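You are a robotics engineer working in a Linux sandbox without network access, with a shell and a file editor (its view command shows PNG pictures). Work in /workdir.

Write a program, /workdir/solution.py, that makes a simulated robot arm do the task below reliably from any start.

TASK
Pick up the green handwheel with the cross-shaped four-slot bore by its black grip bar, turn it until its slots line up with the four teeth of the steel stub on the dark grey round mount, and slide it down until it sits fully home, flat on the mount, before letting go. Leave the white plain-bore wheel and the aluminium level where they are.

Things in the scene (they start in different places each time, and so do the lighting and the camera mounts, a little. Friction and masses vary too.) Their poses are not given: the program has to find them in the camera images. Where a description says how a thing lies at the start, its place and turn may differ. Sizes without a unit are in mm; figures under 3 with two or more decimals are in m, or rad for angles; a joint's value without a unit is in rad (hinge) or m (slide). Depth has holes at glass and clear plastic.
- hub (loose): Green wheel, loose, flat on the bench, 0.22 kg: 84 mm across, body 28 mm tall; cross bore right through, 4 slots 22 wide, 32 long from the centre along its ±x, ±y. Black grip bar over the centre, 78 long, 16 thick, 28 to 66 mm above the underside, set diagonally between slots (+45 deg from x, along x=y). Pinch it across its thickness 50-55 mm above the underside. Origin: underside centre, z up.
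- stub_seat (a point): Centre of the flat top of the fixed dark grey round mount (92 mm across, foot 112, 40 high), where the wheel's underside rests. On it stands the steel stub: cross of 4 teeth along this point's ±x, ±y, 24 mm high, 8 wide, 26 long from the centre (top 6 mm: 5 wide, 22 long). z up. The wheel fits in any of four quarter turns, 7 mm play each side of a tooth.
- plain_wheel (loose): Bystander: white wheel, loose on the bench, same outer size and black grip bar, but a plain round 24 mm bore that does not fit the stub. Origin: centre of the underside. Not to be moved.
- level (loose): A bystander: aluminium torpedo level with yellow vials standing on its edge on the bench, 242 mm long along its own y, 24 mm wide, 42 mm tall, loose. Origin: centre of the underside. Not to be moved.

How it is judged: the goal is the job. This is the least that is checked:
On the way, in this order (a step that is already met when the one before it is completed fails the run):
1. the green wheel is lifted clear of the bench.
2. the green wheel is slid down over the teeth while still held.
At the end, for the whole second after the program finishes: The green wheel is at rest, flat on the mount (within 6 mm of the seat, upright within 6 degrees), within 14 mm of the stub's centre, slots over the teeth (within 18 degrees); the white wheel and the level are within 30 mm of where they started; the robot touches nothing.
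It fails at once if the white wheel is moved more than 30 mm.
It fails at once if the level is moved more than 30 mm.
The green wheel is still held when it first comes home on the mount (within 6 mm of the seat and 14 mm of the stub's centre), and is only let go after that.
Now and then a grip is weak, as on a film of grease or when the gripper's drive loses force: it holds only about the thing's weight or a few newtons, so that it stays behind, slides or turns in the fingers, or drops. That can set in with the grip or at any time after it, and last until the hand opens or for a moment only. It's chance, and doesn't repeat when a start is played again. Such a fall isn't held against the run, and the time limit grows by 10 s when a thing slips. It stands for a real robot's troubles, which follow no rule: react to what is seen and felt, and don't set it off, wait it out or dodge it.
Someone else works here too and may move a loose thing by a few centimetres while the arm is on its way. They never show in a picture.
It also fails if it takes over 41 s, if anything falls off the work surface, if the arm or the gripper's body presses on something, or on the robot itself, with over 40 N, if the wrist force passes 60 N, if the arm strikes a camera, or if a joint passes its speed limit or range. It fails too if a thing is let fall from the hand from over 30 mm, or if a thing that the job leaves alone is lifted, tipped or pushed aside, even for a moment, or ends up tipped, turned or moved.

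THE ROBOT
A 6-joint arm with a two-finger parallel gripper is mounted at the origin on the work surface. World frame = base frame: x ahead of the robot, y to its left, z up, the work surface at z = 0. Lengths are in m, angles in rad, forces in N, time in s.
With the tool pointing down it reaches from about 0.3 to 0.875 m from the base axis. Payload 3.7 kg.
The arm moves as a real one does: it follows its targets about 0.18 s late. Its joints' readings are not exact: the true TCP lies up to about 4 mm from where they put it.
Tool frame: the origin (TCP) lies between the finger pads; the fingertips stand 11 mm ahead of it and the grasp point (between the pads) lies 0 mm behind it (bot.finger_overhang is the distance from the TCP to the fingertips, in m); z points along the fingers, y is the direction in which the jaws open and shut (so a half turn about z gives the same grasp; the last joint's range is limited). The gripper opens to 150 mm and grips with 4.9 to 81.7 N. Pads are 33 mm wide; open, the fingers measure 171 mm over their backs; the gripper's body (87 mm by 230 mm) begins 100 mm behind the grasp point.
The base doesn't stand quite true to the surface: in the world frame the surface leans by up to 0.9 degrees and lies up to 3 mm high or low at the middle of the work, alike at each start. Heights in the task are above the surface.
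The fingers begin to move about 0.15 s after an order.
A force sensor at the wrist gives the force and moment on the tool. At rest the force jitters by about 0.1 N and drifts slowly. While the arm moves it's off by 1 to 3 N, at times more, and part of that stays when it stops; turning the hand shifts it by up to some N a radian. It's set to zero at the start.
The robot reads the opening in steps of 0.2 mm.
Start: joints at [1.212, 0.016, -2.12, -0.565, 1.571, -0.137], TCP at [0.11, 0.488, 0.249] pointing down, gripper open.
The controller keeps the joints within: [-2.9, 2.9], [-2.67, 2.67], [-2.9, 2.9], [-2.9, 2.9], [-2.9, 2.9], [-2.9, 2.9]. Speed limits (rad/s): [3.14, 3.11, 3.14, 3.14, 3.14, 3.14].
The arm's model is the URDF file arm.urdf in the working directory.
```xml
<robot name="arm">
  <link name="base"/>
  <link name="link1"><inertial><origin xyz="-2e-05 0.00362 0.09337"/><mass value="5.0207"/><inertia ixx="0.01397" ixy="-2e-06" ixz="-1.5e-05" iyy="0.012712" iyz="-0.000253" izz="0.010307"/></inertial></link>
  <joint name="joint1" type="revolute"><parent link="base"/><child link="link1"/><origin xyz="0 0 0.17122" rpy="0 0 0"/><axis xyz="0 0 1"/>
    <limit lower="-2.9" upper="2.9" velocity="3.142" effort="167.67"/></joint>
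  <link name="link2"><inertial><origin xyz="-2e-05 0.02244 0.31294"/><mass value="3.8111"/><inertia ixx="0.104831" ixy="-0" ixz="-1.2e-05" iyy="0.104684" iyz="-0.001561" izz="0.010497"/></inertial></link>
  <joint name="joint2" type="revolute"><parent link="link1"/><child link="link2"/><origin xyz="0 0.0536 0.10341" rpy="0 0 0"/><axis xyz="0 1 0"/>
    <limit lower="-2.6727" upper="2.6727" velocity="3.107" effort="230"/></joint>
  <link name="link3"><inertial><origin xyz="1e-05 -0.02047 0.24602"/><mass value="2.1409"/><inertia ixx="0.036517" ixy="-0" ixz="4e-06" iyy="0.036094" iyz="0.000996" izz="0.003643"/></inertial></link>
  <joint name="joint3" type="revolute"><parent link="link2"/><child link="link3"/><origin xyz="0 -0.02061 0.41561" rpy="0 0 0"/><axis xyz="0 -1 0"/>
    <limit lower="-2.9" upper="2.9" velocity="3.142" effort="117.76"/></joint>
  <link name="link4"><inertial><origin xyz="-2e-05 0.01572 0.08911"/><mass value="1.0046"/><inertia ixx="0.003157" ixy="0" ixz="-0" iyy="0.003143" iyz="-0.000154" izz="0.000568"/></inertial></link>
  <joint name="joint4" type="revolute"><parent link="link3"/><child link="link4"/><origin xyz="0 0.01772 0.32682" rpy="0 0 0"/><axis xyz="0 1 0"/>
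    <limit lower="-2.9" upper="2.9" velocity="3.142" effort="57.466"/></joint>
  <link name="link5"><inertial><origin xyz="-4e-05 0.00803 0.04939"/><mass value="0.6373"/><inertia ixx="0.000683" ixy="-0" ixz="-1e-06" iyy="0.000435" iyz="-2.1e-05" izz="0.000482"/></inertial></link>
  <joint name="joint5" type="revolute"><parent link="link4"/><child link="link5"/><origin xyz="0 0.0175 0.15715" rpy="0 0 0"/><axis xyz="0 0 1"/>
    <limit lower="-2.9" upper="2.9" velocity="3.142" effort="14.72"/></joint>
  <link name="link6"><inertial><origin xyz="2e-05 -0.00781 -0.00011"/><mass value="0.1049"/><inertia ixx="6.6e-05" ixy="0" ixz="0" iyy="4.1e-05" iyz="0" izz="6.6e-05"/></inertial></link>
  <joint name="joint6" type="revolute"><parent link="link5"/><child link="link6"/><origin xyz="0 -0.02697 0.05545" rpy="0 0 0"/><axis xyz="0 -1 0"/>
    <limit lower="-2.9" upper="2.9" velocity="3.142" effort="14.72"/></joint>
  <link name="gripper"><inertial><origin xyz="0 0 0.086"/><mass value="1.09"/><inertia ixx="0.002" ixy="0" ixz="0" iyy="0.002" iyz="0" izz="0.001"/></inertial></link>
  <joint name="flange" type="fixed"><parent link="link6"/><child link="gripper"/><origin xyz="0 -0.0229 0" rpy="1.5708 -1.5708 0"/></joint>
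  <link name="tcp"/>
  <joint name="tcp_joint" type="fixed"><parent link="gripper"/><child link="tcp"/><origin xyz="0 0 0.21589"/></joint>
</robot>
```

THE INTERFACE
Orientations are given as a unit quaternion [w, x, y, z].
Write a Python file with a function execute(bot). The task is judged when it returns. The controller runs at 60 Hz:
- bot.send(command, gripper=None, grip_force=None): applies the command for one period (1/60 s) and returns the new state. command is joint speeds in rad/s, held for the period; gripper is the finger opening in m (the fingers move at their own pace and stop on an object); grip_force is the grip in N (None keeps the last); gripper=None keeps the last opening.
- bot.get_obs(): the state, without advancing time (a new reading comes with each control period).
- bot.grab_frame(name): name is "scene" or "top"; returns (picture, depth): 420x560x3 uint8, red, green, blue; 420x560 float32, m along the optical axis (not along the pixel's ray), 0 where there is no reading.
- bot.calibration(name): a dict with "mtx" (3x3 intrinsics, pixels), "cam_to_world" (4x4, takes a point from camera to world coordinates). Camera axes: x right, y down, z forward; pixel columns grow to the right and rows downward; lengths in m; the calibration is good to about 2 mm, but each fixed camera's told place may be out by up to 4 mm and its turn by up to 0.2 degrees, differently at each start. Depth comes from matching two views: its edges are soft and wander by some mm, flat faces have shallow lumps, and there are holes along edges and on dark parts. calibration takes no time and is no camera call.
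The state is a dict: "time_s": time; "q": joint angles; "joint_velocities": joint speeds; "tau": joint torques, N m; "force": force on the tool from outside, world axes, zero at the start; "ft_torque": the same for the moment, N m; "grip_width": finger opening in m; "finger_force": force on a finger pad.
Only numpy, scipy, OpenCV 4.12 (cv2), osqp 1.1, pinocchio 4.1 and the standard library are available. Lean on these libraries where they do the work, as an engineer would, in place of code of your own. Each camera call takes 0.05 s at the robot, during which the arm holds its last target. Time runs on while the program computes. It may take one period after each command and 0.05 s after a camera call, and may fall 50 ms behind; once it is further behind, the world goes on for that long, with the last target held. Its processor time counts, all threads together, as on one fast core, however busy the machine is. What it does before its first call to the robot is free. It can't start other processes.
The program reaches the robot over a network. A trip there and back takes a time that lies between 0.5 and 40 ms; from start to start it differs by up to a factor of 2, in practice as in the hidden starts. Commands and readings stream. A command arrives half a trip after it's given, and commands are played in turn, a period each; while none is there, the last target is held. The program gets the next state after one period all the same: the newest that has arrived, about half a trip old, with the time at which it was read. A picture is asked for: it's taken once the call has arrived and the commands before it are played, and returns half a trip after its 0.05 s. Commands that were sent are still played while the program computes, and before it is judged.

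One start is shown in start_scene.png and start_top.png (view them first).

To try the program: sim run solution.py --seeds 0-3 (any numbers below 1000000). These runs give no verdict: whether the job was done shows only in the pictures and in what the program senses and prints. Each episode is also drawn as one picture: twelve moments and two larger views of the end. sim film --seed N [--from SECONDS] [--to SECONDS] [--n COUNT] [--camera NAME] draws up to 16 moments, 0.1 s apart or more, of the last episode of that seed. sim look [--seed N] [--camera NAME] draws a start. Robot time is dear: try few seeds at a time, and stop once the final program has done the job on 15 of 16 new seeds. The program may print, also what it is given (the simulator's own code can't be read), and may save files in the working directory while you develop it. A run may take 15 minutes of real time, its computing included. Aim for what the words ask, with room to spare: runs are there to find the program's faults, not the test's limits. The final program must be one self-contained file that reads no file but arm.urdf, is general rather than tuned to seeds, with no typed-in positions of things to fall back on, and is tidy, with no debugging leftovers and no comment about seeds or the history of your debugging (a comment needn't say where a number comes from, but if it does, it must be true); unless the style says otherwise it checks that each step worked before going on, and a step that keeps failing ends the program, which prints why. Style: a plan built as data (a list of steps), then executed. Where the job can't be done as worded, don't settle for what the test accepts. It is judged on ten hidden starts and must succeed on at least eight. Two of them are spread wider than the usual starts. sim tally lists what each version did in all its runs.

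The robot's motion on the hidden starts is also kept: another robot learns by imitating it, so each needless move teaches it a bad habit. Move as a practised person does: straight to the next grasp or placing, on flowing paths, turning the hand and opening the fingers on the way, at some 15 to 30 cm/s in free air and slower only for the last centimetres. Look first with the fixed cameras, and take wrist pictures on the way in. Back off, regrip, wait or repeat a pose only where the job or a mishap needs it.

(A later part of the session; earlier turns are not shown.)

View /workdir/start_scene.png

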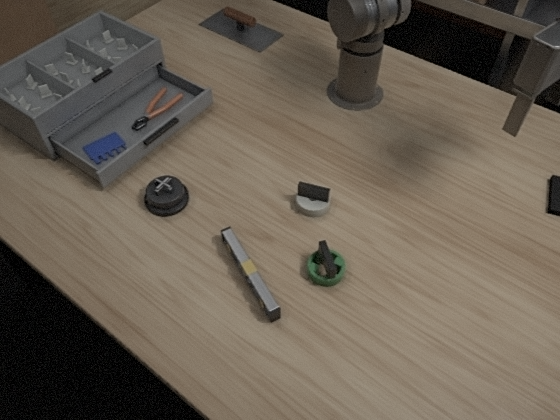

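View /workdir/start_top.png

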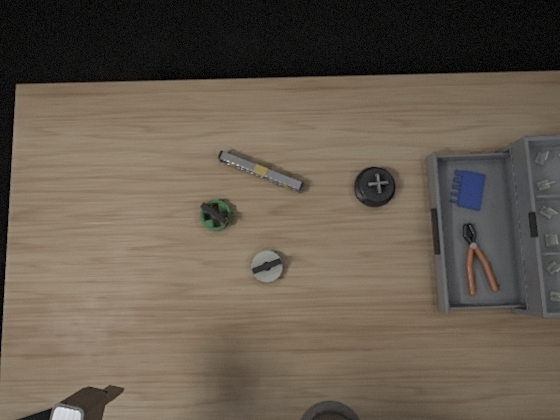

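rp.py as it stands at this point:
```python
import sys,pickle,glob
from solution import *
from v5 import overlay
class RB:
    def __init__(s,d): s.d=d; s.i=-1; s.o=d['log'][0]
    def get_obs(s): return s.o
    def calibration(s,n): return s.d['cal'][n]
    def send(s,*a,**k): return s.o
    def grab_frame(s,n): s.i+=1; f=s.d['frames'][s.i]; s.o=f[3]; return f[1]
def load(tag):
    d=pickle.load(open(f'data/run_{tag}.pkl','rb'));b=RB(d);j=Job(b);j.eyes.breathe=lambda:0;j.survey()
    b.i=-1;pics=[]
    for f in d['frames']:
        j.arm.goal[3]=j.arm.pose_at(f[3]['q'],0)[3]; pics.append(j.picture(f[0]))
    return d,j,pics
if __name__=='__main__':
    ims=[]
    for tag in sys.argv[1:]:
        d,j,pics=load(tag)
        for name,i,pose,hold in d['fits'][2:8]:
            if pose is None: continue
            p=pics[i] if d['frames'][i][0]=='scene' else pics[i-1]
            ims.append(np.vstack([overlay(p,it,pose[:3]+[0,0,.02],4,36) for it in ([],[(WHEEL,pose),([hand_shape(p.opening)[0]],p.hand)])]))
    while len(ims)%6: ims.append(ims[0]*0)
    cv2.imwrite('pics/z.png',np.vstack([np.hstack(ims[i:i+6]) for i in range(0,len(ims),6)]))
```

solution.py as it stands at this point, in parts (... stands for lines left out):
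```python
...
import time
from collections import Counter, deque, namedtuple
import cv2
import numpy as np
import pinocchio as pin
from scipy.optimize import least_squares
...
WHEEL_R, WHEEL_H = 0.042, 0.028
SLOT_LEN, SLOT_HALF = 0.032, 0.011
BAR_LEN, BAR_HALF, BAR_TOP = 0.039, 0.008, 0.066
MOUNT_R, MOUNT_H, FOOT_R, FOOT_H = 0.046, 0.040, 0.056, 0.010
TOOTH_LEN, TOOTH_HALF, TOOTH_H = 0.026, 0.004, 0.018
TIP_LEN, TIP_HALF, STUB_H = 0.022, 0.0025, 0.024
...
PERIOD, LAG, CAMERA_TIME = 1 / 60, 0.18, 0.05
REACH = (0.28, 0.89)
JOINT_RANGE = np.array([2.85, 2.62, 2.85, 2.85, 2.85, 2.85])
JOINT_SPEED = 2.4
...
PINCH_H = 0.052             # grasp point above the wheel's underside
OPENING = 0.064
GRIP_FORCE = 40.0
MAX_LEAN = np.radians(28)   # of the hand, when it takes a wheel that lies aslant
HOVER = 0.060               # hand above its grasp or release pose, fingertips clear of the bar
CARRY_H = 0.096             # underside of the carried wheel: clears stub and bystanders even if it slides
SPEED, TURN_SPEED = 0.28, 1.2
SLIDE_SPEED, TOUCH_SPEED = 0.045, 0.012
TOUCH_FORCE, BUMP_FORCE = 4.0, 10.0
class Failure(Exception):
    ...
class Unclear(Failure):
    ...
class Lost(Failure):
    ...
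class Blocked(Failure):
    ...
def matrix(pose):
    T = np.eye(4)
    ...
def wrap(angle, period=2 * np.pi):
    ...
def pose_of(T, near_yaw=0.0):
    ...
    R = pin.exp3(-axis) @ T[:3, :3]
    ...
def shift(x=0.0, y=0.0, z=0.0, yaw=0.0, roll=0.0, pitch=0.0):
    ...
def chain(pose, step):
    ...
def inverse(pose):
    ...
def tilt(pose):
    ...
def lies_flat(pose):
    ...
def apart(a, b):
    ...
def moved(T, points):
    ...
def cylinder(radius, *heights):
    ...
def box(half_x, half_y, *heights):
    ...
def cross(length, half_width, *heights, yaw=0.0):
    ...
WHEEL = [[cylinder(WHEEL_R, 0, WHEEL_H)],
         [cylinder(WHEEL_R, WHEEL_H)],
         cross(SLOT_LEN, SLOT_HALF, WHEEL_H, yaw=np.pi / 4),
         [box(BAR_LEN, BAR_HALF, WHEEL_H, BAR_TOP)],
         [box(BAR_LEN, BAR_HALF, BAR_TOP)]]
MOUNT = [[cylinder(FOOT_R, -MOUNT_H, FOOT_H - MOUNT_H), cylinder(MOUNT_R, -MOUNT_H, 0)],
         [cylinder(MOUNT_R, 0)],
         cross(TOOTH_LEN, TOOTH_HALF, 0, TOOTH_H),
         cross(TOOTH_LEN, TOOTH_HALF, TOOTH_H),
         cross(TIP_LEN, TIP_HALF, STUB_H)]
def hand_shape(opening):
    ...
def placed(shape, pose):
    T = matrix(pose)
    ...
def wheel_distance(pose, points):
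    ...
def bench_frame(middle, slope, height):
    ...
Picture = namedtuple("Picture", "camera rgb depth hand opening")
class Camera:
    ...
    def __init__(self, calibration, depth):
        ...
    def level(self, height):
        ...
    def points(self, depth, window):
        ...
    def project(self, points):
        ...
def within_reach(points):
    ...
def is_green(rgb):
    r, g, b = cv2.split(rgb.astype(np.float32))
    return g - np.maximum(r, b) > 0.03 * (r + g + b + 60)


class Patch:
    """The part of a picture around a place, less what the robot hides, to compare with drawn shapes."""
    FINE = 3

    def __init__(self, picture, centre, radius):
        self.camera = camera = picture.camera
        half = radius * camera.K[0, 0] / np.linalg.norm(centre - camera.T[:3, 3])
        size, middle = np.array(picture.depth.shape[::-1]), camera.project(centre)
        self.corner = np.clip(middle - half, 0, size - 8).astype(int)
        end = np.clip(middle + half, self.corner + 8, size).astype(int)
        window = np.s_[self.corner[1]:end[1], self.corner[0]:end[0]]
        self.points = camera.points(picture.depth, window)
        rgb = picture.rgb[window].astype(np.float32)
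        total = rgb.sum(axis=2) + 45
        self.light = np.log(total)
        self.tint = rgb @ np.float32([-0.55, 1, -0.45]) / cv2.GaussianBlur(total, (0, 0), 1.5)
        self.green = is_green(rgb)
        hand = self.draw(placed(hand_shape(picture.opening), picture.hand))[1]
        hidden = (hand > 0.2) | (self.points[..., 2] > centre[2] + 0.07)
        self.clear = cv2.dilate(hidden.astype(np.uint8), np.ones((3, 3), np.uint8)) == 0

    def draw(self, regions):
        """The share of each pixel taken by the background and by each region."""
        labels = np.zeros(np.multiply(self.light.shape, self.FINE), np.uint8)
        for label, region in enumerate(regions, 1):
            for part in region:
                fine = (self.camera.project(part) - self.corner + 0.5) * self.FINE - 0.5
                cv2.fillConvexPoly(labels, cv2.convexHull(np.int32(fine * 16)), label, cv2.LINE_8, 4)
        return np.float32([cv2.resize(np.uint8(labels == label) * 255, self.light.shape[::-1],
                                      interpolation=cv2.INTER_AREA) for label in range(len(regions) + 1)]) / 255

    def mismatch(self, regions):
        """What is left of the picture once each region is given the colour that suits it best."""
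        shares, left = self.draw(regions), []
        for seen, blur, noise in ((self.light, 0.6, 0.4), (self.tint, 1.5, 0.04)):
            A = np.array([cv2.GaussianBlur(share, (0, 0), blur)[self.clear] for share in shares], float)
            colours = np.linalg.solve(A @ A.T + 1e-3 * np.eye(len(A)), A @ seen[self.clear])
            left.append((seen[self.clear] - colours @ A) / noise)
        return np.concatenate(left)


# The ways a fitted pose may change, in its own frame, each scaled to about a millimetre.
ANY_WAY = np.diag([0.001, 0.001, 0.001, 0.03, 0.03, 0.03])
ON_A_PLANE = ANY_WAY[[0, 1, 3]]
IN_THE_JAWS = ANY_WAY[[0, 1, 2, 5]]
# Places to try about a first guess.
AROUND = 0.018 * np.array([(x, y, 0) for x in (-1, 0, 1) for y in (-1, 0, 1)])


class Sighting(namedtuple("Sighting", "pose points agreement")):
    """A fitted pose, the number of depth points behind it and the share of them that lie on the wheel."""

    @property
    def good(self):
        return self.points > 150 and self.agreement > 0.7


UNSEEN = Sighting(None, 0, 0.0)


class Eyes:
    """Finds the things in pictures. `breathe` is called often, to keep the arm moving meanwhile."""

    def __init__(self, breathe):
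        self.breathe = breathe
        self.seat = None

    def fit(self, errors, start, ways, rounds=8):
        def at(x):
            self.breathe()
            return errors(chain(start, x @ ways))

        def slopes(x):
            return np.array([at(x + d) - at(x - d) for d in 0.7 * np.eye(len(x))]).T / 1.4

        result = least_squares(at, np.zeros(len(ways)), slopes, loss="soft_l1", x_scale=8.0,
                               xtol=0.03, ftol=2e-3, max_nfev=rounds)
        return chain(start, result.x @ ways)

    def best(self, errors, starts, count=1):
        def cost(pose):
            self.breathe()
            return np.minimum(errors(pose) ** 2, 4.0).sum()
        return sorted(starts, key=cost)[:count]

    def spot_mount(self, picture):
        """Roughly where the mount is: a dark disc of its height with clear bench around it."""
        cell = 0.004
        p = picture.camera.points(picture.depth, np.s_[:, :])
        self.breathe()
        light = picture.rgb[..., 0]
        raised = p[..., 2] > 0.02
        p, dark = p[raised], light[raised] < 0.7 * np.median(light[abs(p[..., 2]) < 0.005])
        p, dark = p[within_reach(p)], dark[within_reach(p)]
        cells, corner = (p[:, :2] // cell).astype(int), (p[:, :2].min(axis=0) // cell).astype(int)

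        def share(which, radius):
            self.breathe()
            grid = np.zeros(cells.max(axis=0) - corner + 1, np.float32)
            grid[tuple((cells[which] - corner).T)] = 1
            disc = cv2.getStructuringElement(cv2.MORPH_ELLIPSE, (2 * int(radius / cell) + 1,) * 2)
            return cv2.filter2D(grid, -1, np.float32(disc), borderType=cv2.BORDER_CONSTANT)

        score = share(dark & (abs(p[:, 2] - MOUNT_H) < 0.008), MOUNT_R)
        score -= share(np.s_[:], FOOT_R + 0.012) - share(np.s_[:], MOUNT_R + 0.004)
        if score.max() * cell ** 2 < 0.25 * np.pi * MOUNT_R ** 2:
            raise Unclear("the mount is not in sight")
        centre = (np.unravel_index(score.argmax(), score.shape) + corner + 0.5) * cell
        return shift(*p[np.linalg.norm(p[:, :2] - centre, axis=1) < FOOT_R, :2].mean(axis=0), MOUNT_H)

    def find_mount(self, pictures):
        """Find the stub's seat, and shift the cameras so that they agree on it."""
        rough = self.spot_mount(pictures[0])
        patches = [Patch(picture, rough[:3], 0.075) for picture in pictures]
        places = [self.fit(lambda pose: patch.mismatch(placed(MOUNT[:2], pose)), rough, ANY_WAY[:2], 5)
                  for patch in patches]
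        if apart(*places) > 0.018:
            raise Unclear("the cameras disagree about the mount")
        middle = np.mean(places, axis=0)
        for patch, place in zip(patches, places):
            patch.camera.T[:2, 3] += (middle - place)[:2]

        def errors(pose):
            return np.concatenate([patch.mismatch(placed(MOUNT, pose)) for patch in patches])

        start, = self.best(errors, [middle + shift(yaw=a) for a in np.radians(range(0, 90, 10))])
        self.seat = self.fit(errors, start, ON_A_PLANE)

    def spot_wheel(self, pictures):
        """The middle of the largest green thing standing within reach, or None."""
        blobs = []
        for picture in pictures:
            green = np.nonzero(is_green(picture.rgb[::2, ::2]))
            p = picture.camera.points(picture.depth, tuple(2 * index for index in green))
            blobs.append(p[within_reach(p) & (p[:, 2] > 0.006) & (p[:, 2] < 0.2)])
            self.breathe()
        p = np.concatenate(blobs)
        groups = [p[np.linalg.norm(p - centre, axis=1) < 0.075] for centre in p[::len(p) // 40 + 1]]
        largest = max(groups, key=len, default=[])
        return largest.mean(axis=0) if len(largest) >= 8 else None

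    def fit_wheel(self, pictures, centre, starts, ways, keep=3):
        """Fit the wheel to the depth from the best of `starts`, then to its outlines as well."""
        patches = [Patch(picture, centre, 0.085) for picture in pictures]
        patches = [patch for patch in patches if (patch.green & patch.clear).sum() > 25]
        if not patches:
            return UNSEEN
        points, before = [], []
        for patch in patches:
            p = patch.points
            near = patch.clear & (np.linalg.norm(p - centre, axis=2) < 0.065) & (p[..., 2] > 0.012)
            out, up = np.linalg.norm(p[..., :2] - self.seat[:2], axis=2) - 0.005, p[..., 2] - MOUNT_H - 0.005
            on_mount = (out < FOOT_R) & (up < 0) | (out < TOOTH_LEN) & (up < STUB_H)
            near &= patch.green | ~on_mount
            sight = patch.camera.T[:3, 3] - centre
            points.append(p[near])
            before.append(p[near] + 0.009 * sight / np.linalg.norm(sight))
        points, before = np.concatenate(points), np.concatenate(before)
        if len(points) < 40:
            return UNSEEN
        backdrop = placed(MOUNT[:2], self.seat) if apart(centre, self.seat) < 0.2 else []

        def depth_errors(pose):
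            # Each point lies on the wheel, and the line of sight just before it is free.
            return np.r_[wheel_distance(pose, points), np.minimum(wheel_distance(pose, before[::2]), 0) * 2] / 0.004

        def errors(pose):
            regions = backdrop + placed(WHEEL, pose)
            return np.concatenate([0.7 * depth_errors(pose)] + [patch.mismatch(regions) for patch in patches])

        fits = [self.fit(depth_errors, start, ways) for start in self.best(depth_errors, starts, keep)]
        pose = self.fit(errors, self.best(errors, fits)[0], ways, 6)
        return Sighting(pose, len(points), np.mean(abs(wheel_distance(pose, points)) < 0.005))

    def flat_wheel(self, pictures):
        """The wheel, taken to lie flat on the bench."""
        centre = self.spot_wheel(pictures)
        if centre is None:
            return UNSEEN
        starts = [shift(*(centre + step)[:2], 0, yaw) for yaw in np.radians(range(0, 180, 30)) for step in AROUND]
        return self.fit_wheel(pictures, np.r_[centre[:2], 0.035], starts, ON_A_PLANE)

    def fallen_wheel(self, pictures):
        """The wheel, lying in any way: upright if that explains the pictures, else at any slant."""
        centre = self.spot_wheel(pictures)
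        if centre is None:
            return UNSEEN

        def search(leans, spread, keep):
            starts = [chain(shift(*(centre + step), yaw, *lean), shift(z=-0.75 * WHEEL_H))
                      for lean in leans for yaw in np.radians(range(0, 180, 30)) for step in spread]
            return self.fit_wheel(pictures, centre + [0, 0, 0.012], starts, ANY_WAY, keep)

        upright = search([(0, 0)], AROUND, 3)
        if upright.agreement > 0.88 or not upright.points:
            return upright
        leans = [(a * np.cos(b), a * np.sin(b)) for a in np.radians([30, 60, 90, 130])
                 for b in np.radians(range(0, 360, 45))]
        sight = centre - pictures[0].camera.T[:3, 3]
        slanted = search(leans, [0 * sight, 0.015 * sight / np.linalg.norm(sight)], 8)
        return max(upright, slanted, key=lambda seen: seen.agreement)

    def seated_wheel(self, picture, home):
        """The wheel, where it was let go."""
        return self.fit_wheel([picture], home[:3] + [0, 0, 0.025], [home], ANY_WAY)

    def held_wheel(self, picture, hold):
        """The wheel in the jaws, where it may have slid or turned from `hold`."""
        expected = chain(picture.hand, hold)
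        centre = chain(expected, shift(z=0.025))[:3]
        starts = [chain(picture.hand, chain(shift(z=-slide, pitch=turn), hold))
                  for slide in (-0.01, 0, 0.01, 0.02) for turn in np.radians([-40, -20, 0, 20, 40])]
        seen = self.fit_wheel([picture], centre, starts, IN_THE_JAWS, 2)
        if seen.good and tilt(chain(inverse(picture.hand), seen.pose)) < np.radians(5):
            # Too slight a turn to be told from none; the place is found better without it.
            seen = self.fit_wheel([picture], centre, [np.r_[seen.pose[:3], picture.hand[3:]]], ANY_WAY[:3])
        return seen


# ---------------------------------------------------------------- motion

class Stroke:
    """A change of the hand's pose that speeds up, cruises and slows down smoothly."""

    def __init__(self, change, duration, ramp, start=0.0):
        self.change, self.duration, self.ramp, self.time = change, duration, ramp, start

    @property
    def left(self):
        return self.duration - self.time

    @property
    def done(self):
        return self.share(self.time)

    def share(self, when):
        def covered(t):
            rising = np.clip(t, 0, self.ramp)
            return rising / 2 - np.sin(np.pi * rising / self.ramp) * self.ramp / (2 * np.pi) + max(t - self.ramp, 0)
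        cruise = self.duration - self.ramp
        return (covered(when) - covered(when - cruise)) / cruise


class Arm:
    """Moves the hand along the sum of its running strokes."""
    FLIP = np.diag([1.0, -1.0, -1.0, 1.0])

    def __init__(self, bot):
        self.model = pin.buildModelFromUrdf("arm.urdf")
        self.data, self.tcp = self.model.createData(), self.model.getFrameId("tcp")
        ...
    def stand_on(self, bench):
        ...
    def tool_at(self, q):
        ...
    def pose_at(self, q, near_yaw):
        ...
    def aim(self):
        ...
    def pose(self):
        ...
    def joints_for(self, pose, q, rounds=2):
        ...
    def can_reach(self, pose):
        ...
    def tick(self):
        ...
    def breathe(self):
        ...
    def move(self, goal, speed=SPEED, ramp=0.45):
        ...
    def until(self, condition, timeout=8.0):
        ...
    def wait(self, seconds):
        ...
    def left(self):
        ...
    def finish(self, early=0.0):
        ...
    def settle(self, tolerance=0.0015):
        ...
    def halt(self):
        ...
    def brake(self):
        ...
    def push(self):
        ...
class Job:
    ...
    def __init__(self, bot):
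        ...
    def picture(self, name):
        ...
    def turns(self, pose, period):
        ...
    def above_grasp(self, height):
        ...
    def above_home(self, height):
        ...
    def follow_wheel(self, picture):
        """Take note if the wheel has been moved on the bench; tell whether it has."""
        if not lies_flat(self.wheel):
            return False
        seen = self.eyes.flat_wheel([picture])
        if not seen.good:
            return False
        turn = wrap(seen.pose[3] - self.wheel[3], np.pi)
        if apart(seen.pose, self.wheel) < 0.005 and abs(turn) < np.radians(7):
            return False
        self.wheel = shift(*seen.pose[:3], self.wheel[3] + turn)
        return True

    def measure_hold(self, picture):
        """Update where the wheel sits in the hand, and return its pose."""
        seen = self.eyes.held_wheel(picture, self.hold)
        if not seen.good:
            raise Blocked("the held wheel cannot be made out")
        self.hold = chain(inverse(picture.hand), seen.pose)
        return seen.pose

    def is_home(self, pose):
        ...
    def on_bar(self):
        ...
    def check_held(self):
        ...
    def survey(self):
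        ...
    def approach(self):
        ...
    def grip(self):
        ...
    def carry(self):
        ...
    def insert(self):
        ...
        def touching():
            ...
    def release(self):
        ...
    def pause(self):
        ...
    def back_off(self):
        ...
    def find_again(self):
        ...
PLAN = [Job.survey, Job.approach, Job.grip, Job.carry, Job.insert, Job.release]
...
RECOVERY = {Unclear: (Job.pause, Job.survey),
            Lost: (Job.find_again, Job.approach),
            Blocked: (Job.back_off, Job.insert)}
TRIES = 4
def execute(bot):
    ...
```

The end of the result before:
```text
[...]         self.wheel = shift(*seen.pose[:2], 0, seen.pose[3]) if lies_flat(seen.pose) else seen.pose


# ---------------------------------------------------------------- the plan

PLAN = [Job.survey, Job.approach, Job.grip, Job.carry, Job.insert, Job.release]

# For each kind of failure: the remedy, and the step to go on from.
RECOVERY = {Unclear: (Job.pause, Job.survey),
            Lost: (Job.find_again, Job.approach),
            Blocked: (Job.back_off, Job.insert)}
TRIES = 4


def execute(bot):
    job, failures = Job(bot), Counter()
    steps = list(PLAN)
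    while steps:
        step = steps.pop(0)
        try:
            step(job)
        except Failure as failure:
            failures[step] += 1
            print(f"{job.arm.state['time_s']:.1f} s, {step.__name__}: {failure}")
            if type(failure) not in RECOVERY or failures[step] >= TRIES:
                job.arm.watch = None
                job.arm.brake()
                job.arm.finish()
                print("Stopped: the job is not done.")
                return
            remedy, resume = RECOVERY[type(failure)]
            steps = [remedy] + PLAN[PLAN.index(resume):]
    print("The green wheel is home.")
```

```bash
cd /workdir; python3 - <<'E'
s=open('solution.py').read()
s=s.replace('''    def flat_wheel(self, pictures):
        """The wheel, taken to lie flat on the bench."""''','''    def flat_wheel(self, pictures, guesses=()):
        """The wheel, taken to lie flat on the bench."""''').replace("np.r_[centre[:2], 0.035], starts, ON_A_PLANE)","np.r_[centre[:2], 0.035], [*guesses, *starts], ON_A_PLANE)").replace("self.eyes.flat_wheel([picture])","self.eyes.flat_wheel([picture], [self.wheel])")
s=s.replace('''    def share(self, when):
''','''    def share(self, when):
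        """The share of the change made by this time."""
''').replace('''    """Moves the hand along the sum of its running strokes."""''','''    """Moves the hand along the sum of its running strokes. `watch`, if set, is called after each command."""''')
open('solution.py','w').write(s)
E
cat > ev2.py <<'E'
from rp import *
np.set_printoptions(precision=1,suppress=True,floatmode='fixed',linewidth=200)
def u(p): return np.r_[p[:3]*1000,np.degrees(p[3:])]
rng=np.random.default_rng(0)
for tag in '418956 428913 445330 441885 428942'.split():
    d,j,pics=load(tag);e=j.eyes;p=pics[2];w=j.wheel
    sg=p.camera.T[:3,3]-w[:3];sg/=sg[2];out=[]
    for k in range(10):
        hand=shift(*(w[:3]+sg*.12+np.r_[rng.normal(0,.035,2),-.1+.02]),rng.uniform(0,3))
        s=e.flat_wheel([p._replace(hand=hand)],[w+shift(.02,.02)*(k%2)])
        out.append('%d/%.0f/%.0f'%(s.points,apart(s.pose,w)*1e3,np.degrees(wrap(s.pose[3]-w[3],np.pi))) if s.good else '-')
    print(tag,'occluded pts/mm/deg',*out)
    hv=[pics[i] for n,i,_,_ in d['fits'] if n=='held_wheel']
    if hv:
        r=e.held_wheel(hv[0],shift(z=-PINCH_H))
        for a,z in((.2,0),(-.35,.01),(.6,.0),(-.6,.015)):
            s=e.held_wheel(hv[0]._replace(hand=chain(hv[0].hand,shift(z=z,pitch=a))),shift(z=-PINCH_H));print('    turned',a,u(s.pose-r.pose),s.good)
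E
OMP_NUM_THREADS=1 OPENBLAS_NUM_THREADS=1 python3 ev2.py
```

```text
418956 occluded pts/mm/deg - - - 463/3/6 462/1/1 - - 256/1/3 - -
    turned 0.2 [-0.4 -1.0  0.5 -0.0 -2.4  1.0] True
    turned -0.35 [-0.3 -0.7  1.4 -0.0 -2.0  0.8] True
    turned 0.6 [-0.0 -2.2  1.8 -0.0 -4.4  1.8] True
    turned -0.6 [ 0.2  0.4  1.8 -0.0 -0.3  0.1] True
428913 occluded pts/mm/deg 384/1/1 - - - - 398/3/-2 - 387/1/4 - -
445330 occluded pts/mm/deg 196/0/0 - - 584/0/-1 155/2/3 - 302/1/-1 247/1/1 - -
    turned 0.2 [-0.4 -0.5  0.3 -0.0 -1.2  0.9] True
    turned -0.35 [-0.3 -0.5  1.0 -0.0 -1.3  0.9] True
    turned 0.6 [-1.2 -1.1  1.6 -0.0 -3.3  2.3] True
    turned -0.6 [-0.2 -0.4  1.8 -0.0 -1.7  1.2] True
441885 occluded pts/mm/deg 267/1/-5 - - 395/2/4 - 340/1/-0 187/1/-4 - - 176/1/-2
    turned 0.2 [ 0.3 -0.5 -0.3 -0.0 -0.7 -0.3] True
    turned -0.35 [ 0.3 -0.9  0.9 -0.0 -2.2 -0.8] True
    turned 0.6 [-1.8  2.3 -0.5  0.0  0.7  0.3] True
    turned -0.6 [ 0.9 -0.7  1.5 -0.0 -2.3 -0.9] True
428942 occluded pts/mm/deg - - - - 440/1/-1 - - 712/0/-2 - -
    turned 0.2 [ 0.4 -0.7  0.3 -0.0 -1.8 -0.0] True
    turned -0.35 [ 0.2 -0.7  0.2 -0.0 -1.3 -0.0] True
    turned 0.6 [ 0.3 -2.0  1.7 -0.0 -7.6 -0.2] True
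    turned -0.6 [ 0.8  0.0  1.7 -0.0 -0.6 -0.0] True
```

```bash
cd /workdir; cat > mont.py <<'E'
import sys,glob,cv2,numpy as np,os
ims=[]
for s in sys.argv[1:]:
    f=max(glob.glob(f'pics/film_*_{s}.png'),key=os.path.getmtime);im=cv2.imread(f)
    a=cv2.resize(im[:225,:300],(480,360),interpolation=cv2.INTER_CUBIC);b=cv2.resize(im[675:,600:],(480,360),interpolation=cv2.INTER_AREA)
    x=np.hstack([a,b]);cv2.putText(x,s,(5,350),0,.8,(0,255,255),2);ims.append(np.clip(x*1.3,0,255).astype(np.uint8))
cv2.imwrite('pics/m.png',np.vstack([np.hstack(ims[i:i+2]) for i in range(0,len(ims),2)]))
E
sim run solution.py --seeds 1000-1007 | grep -v drawn; python3 mont.py $(seq 1000 1007)
```

View /workdir/pics/m.png

```text
seed 1000: ran (11.27 s)
  peaks (forces smoothed over 0.04 s; joint_speed as a share of its limit): {'wrist_N': 10.8, 'joint_speed': 0.31}; upsets: ['hub was moved 30 mm at 1.4 s']
  printed:
    The green wheel is home.
seed 1001: ran (10.79 s)
  peaks (forces smoothed over 0.04 s; joint_speed as a share of its limit): {'wrist_N': 11.71, 'joint_speed': 0.28}; upsets: ['hub was moved 31 mm at 1.8 s']
  printed:
    The green wheel is home.
seed 1002: ran (10.77 s)
  peaks (forces smoothed over 0.04 s; joint_speed as a share of its limit): {'wrist_N': 14.49, 'joint_speed': 0.37}
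  printed:
    The green wheel is home.
seed 1003: ran (11.97 s)
  peaks (forces smoothed over 0.04 s; joint_speed as a share of its limit): {'wrist_N': 8.61, 'joint_speed': 0.3}; upsets: ['hub was moved 34 mm at 1.9 s']
  printed:
    The green wheel is home.
seed 1004: ran (13.9 s)
  peaks (forces smoothed over 0.04 s; joint_speed as a share of its limit): {'wrist_N': 8.38, 'joint_speed': 0.36}; upsets: ['hub was moved 32 mm at 2.1 s']
  printed:
    4.7 s, carry: the wheel slipped out of the fingers
    The green wheel is home.
seed 1005: ran (10.92 s)
  peaks (forces smoothed over 0.04 s; joint_speed as a share of its limit): {'wrist_N': 12.47, 'joint_speed': 0.18}
  printed:
    The green wheel is home.
seed 1006: ran (10.5 s)
  peaks (forces smoothed over 0.04 s; joint_speed as a share of its limit): {'wrist_N': 15.33, 'joint_speed': 0.26}; upsets: ['hub was moved 27 mm at 1.9 s']
  printed:
    The green wheel is home.
seed 1007: ran (11.4 s)
  peaks (forces smoothed over 0.04 s; joint_speed as a share of its limit): {'wrist_N': 15.67, 'joint_speed': 0.34}; upsets: ['hub was moved 19 mm at 2.0 s']
  printed:
    The green wheel is home.
8 run
```

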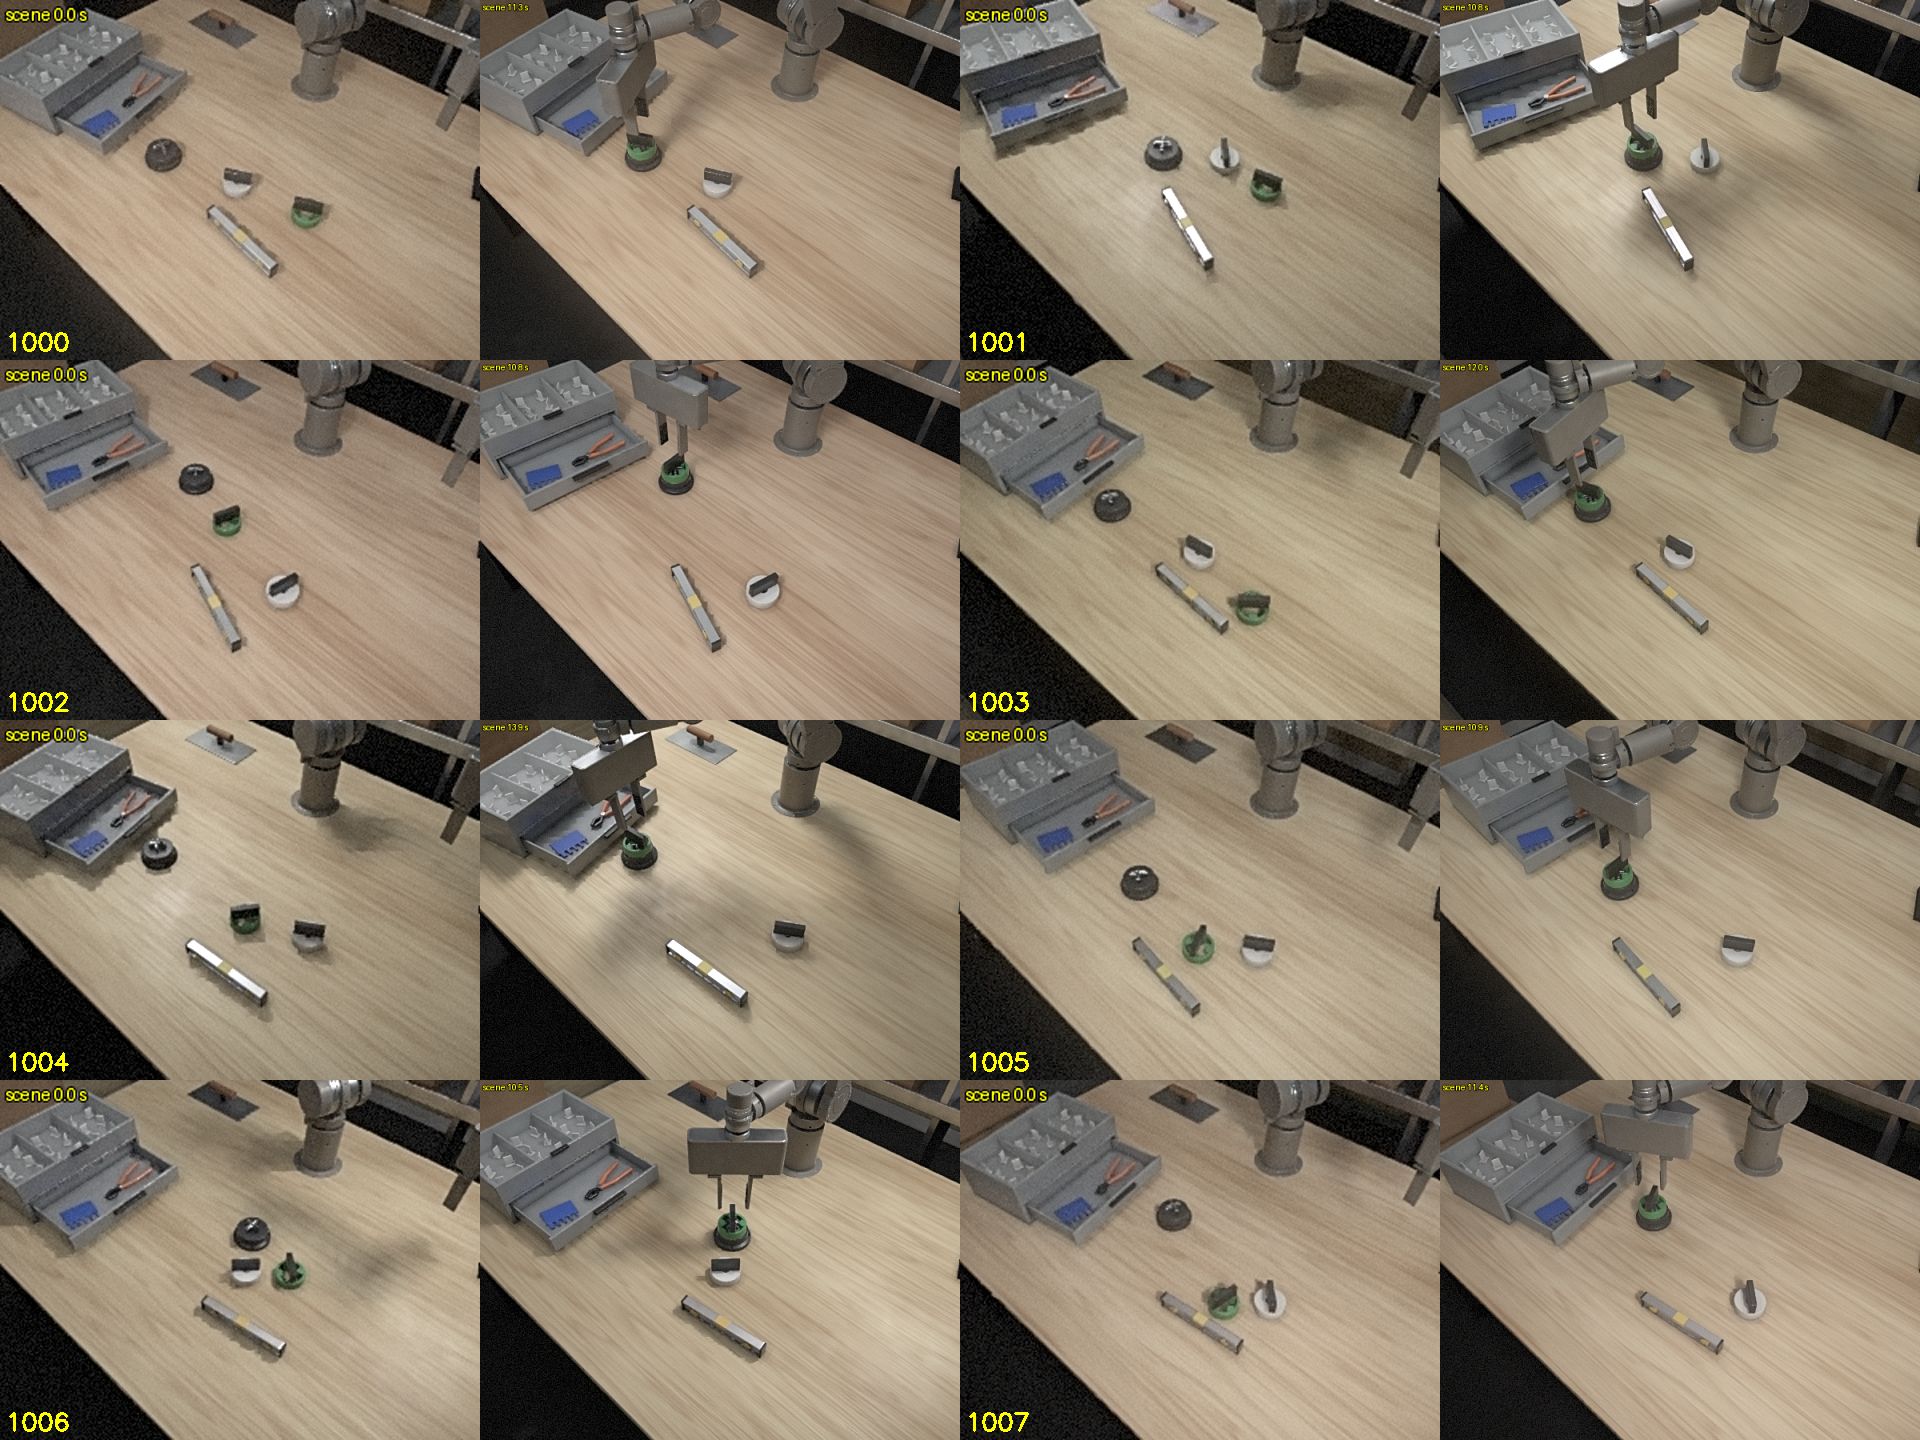

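```bash
cd /workdir; sim run solution.py --seeds 1008-1015 | grep -v drawn; python3 mont.py $(seq 1008 1015)
```

View /workdir/pics/m.png

```text
seed 1008: ran (11.18 s)
  peaks (forces smoothed over 0.04 s; joint_speed as a share of its limit): {'wrist_N': 13.15, 'joint_speed': 0.42}; upsets: ['hub was moved 19 mm at 1.8 s']
  printed:
    The green wheel is home.
seed 1009: ran (11.32 s)
  peaks (forces smoothed over 0.04 s; joint_speed as a share of its limit): {'wrist_N': 11.62, 'joint_speed': 0.19}; upsets: ['hub was moved 32 mm at 2.4 s']
  printed:
    The green wheel is home.
seed 1010: ran (10.62 s)
  peaks (forces smoothed over 0.04 s; joint_speed as a share of its limit): {'wrist_N': 10.86, 'joint_speed': 0.27}
  printed:
    The green wheel is home.
seed 1011: ran (10.88 s)
  peaks (forces smoothed over 0.04 s; joint_speed as a share of its limit): {'wrist_N': 9.73, 'joint_speed': 0.4}; upsets: ['hub was moved 32 mm at 2.2 s']
  printed:
    The green wheel is home.
seed 1012: ran (10.26 s)
  peaks (forces smoothed over 0.04 s; joint_speed as a share of its limit): {'wrist_N': 14.55, 'joint_speed': 0.33}
  printed:
    The green wheel is home.
seed 1013: ran (11.77 s)
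  peaks (forces smoothed over 0.04 s; joint_speed as a share of its limit): {'wrist_N': 12.32, 'joint_speed': 0.31}; upsets: ['hub was moved 30 mm at 2.0 s']
  printed:
    The green wheel is home.
seed 1014: ran (10.87 s)
  peaks (forces smoothed over 0.04 s; joint_speed as a share of its limit): {'wrist_N': 13.68, 'joint_speed': 0.47}
  printed:
    The green wheel is home.
seed 1015: ran (10.89 s)
  peaks (forces smoothed over 0.04 s; joint_speed as a share of its limit): {'wrist_N': 10.83, 'joint_speed': 0.25}; upsets: ['hub was moved 29 mm at 1.5 s']
  printed:
    The green wheel is home.
8 run
```

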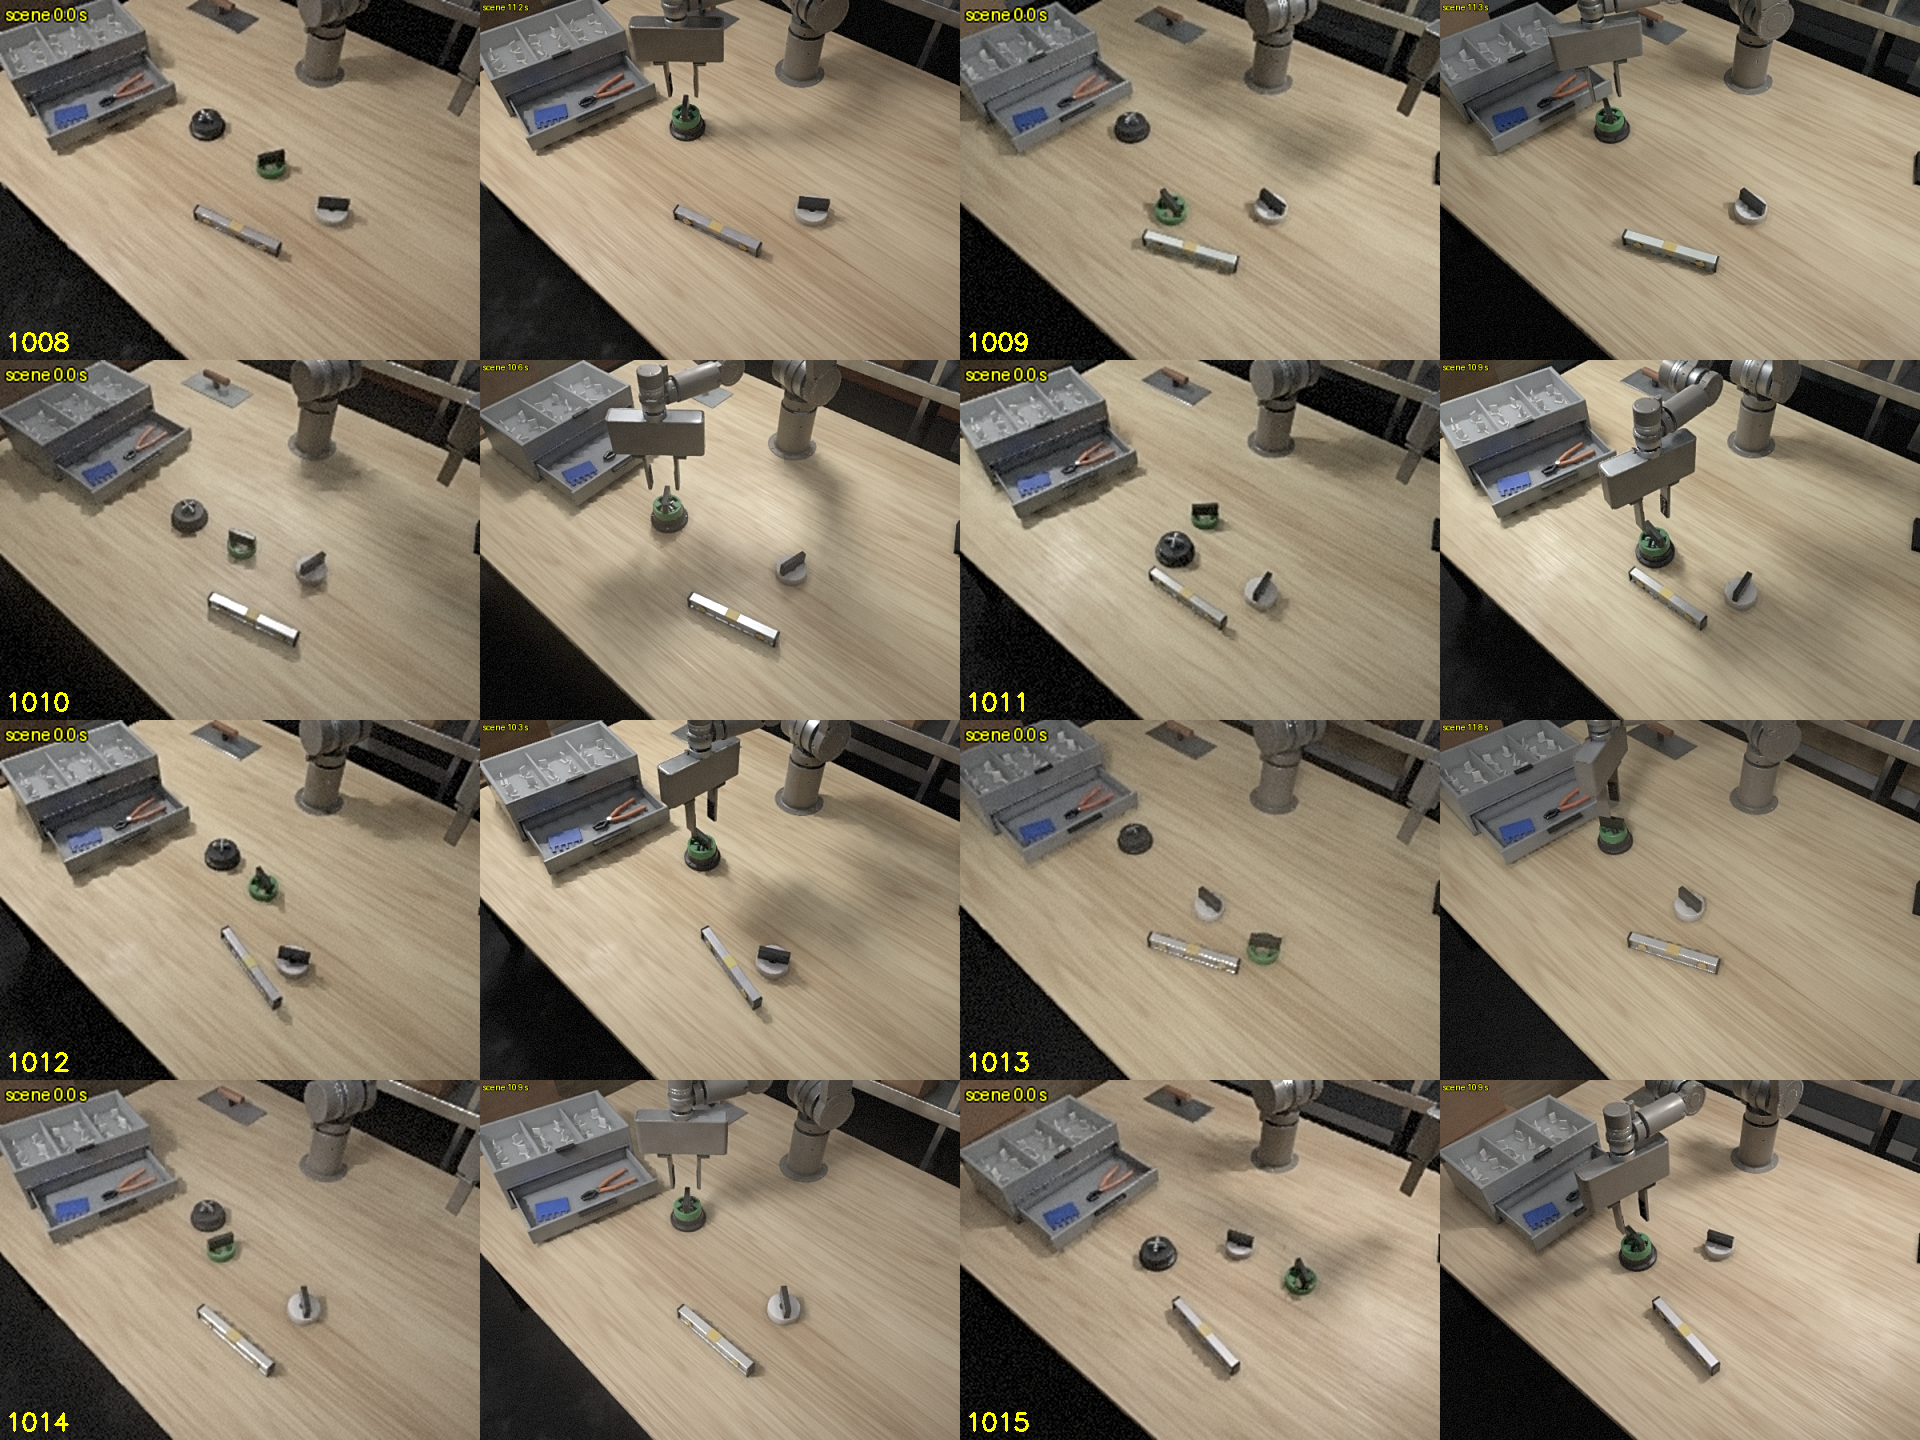

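```bash
cd /workdir; sim film --seed 1004 --from 3.9 --to 7.5 --n 12; sim tally | tail -12; grep -n "print\|seed\|open(" solution.py; mkdir -p dev_files; mv cap.py v?.py percep.py t1.py tr.py rp.py ev*.py up.py pl.py mont.py faults.py wrap_tail.py dev.py data dev_files/; rm -rf __pycache__; cp $(ls -t pics/part_*1004.png | head -1) pics/slip.png; ls
```

View /workdir/pics/slip.png

```text
picture: /workdir/pics/part_1_1004.png
version 1, cap.py: 6 runs, on seeds 0-5; peak wrist force 0 N, highest fall 0 mm, largest shift of a thing to be left alone 0 mm
version 2, dev.py: 3 runs, on seeds 0-2; peak wrist force 0 N, highest fall 0 mm, largest shift of a thing to be left alone 0 mm
version 3, dev.py: 3 runs, on seeds 0-2; peak wrist force 10 N, highest fall 0 mm, largest shift of a thing to be left alone 0 mm
version 4, dev.py: 4 runs, on seeds 3-6; peak wrist force 14 N, highest fall 0 mm, largest shift of a thing to be left alone 0 mm
version 5, dev.py: 8 runs, on seeds 6-13; peak wrist force 14 N, highest fall 0 mm, largest shift of a thing to be left alone 0 mm
version 6, dev.py: 6 runs, on seeds 7,9-13; peak wrist force 12 N, highest fall 57 mm, largest shift of a thing to be left alone 0 mm
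version 7, dev.py: 5 runs, on seeds 6-7,10-12; peak wrist force 30 N, highest fall 76 mm, largest shift of a thing to be left alone 2 mm
version 8, solution.py as it stands: 16 runs, on seeds 1000-1015; peak wrist force 16 N, highest fall 1 mm, largest shift of a thing to be left alone 0 mm
806:            print(f"{job.arm.state['time_s']:.1f} s, {step.__name__}: {failure}")
811:                print("Stopped: the job is not done.")
815:    print("The green wheel is home.")
arm.urdf
dev_files
pics
solution.py
start_scene.png
start_top.png
```

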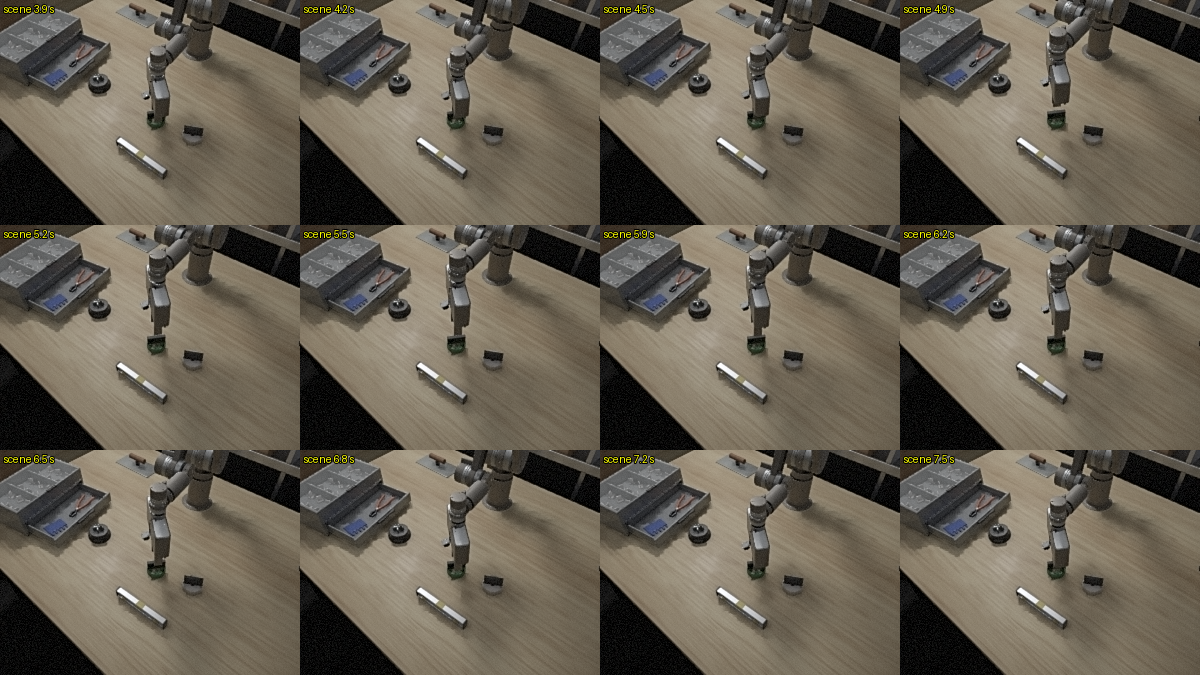

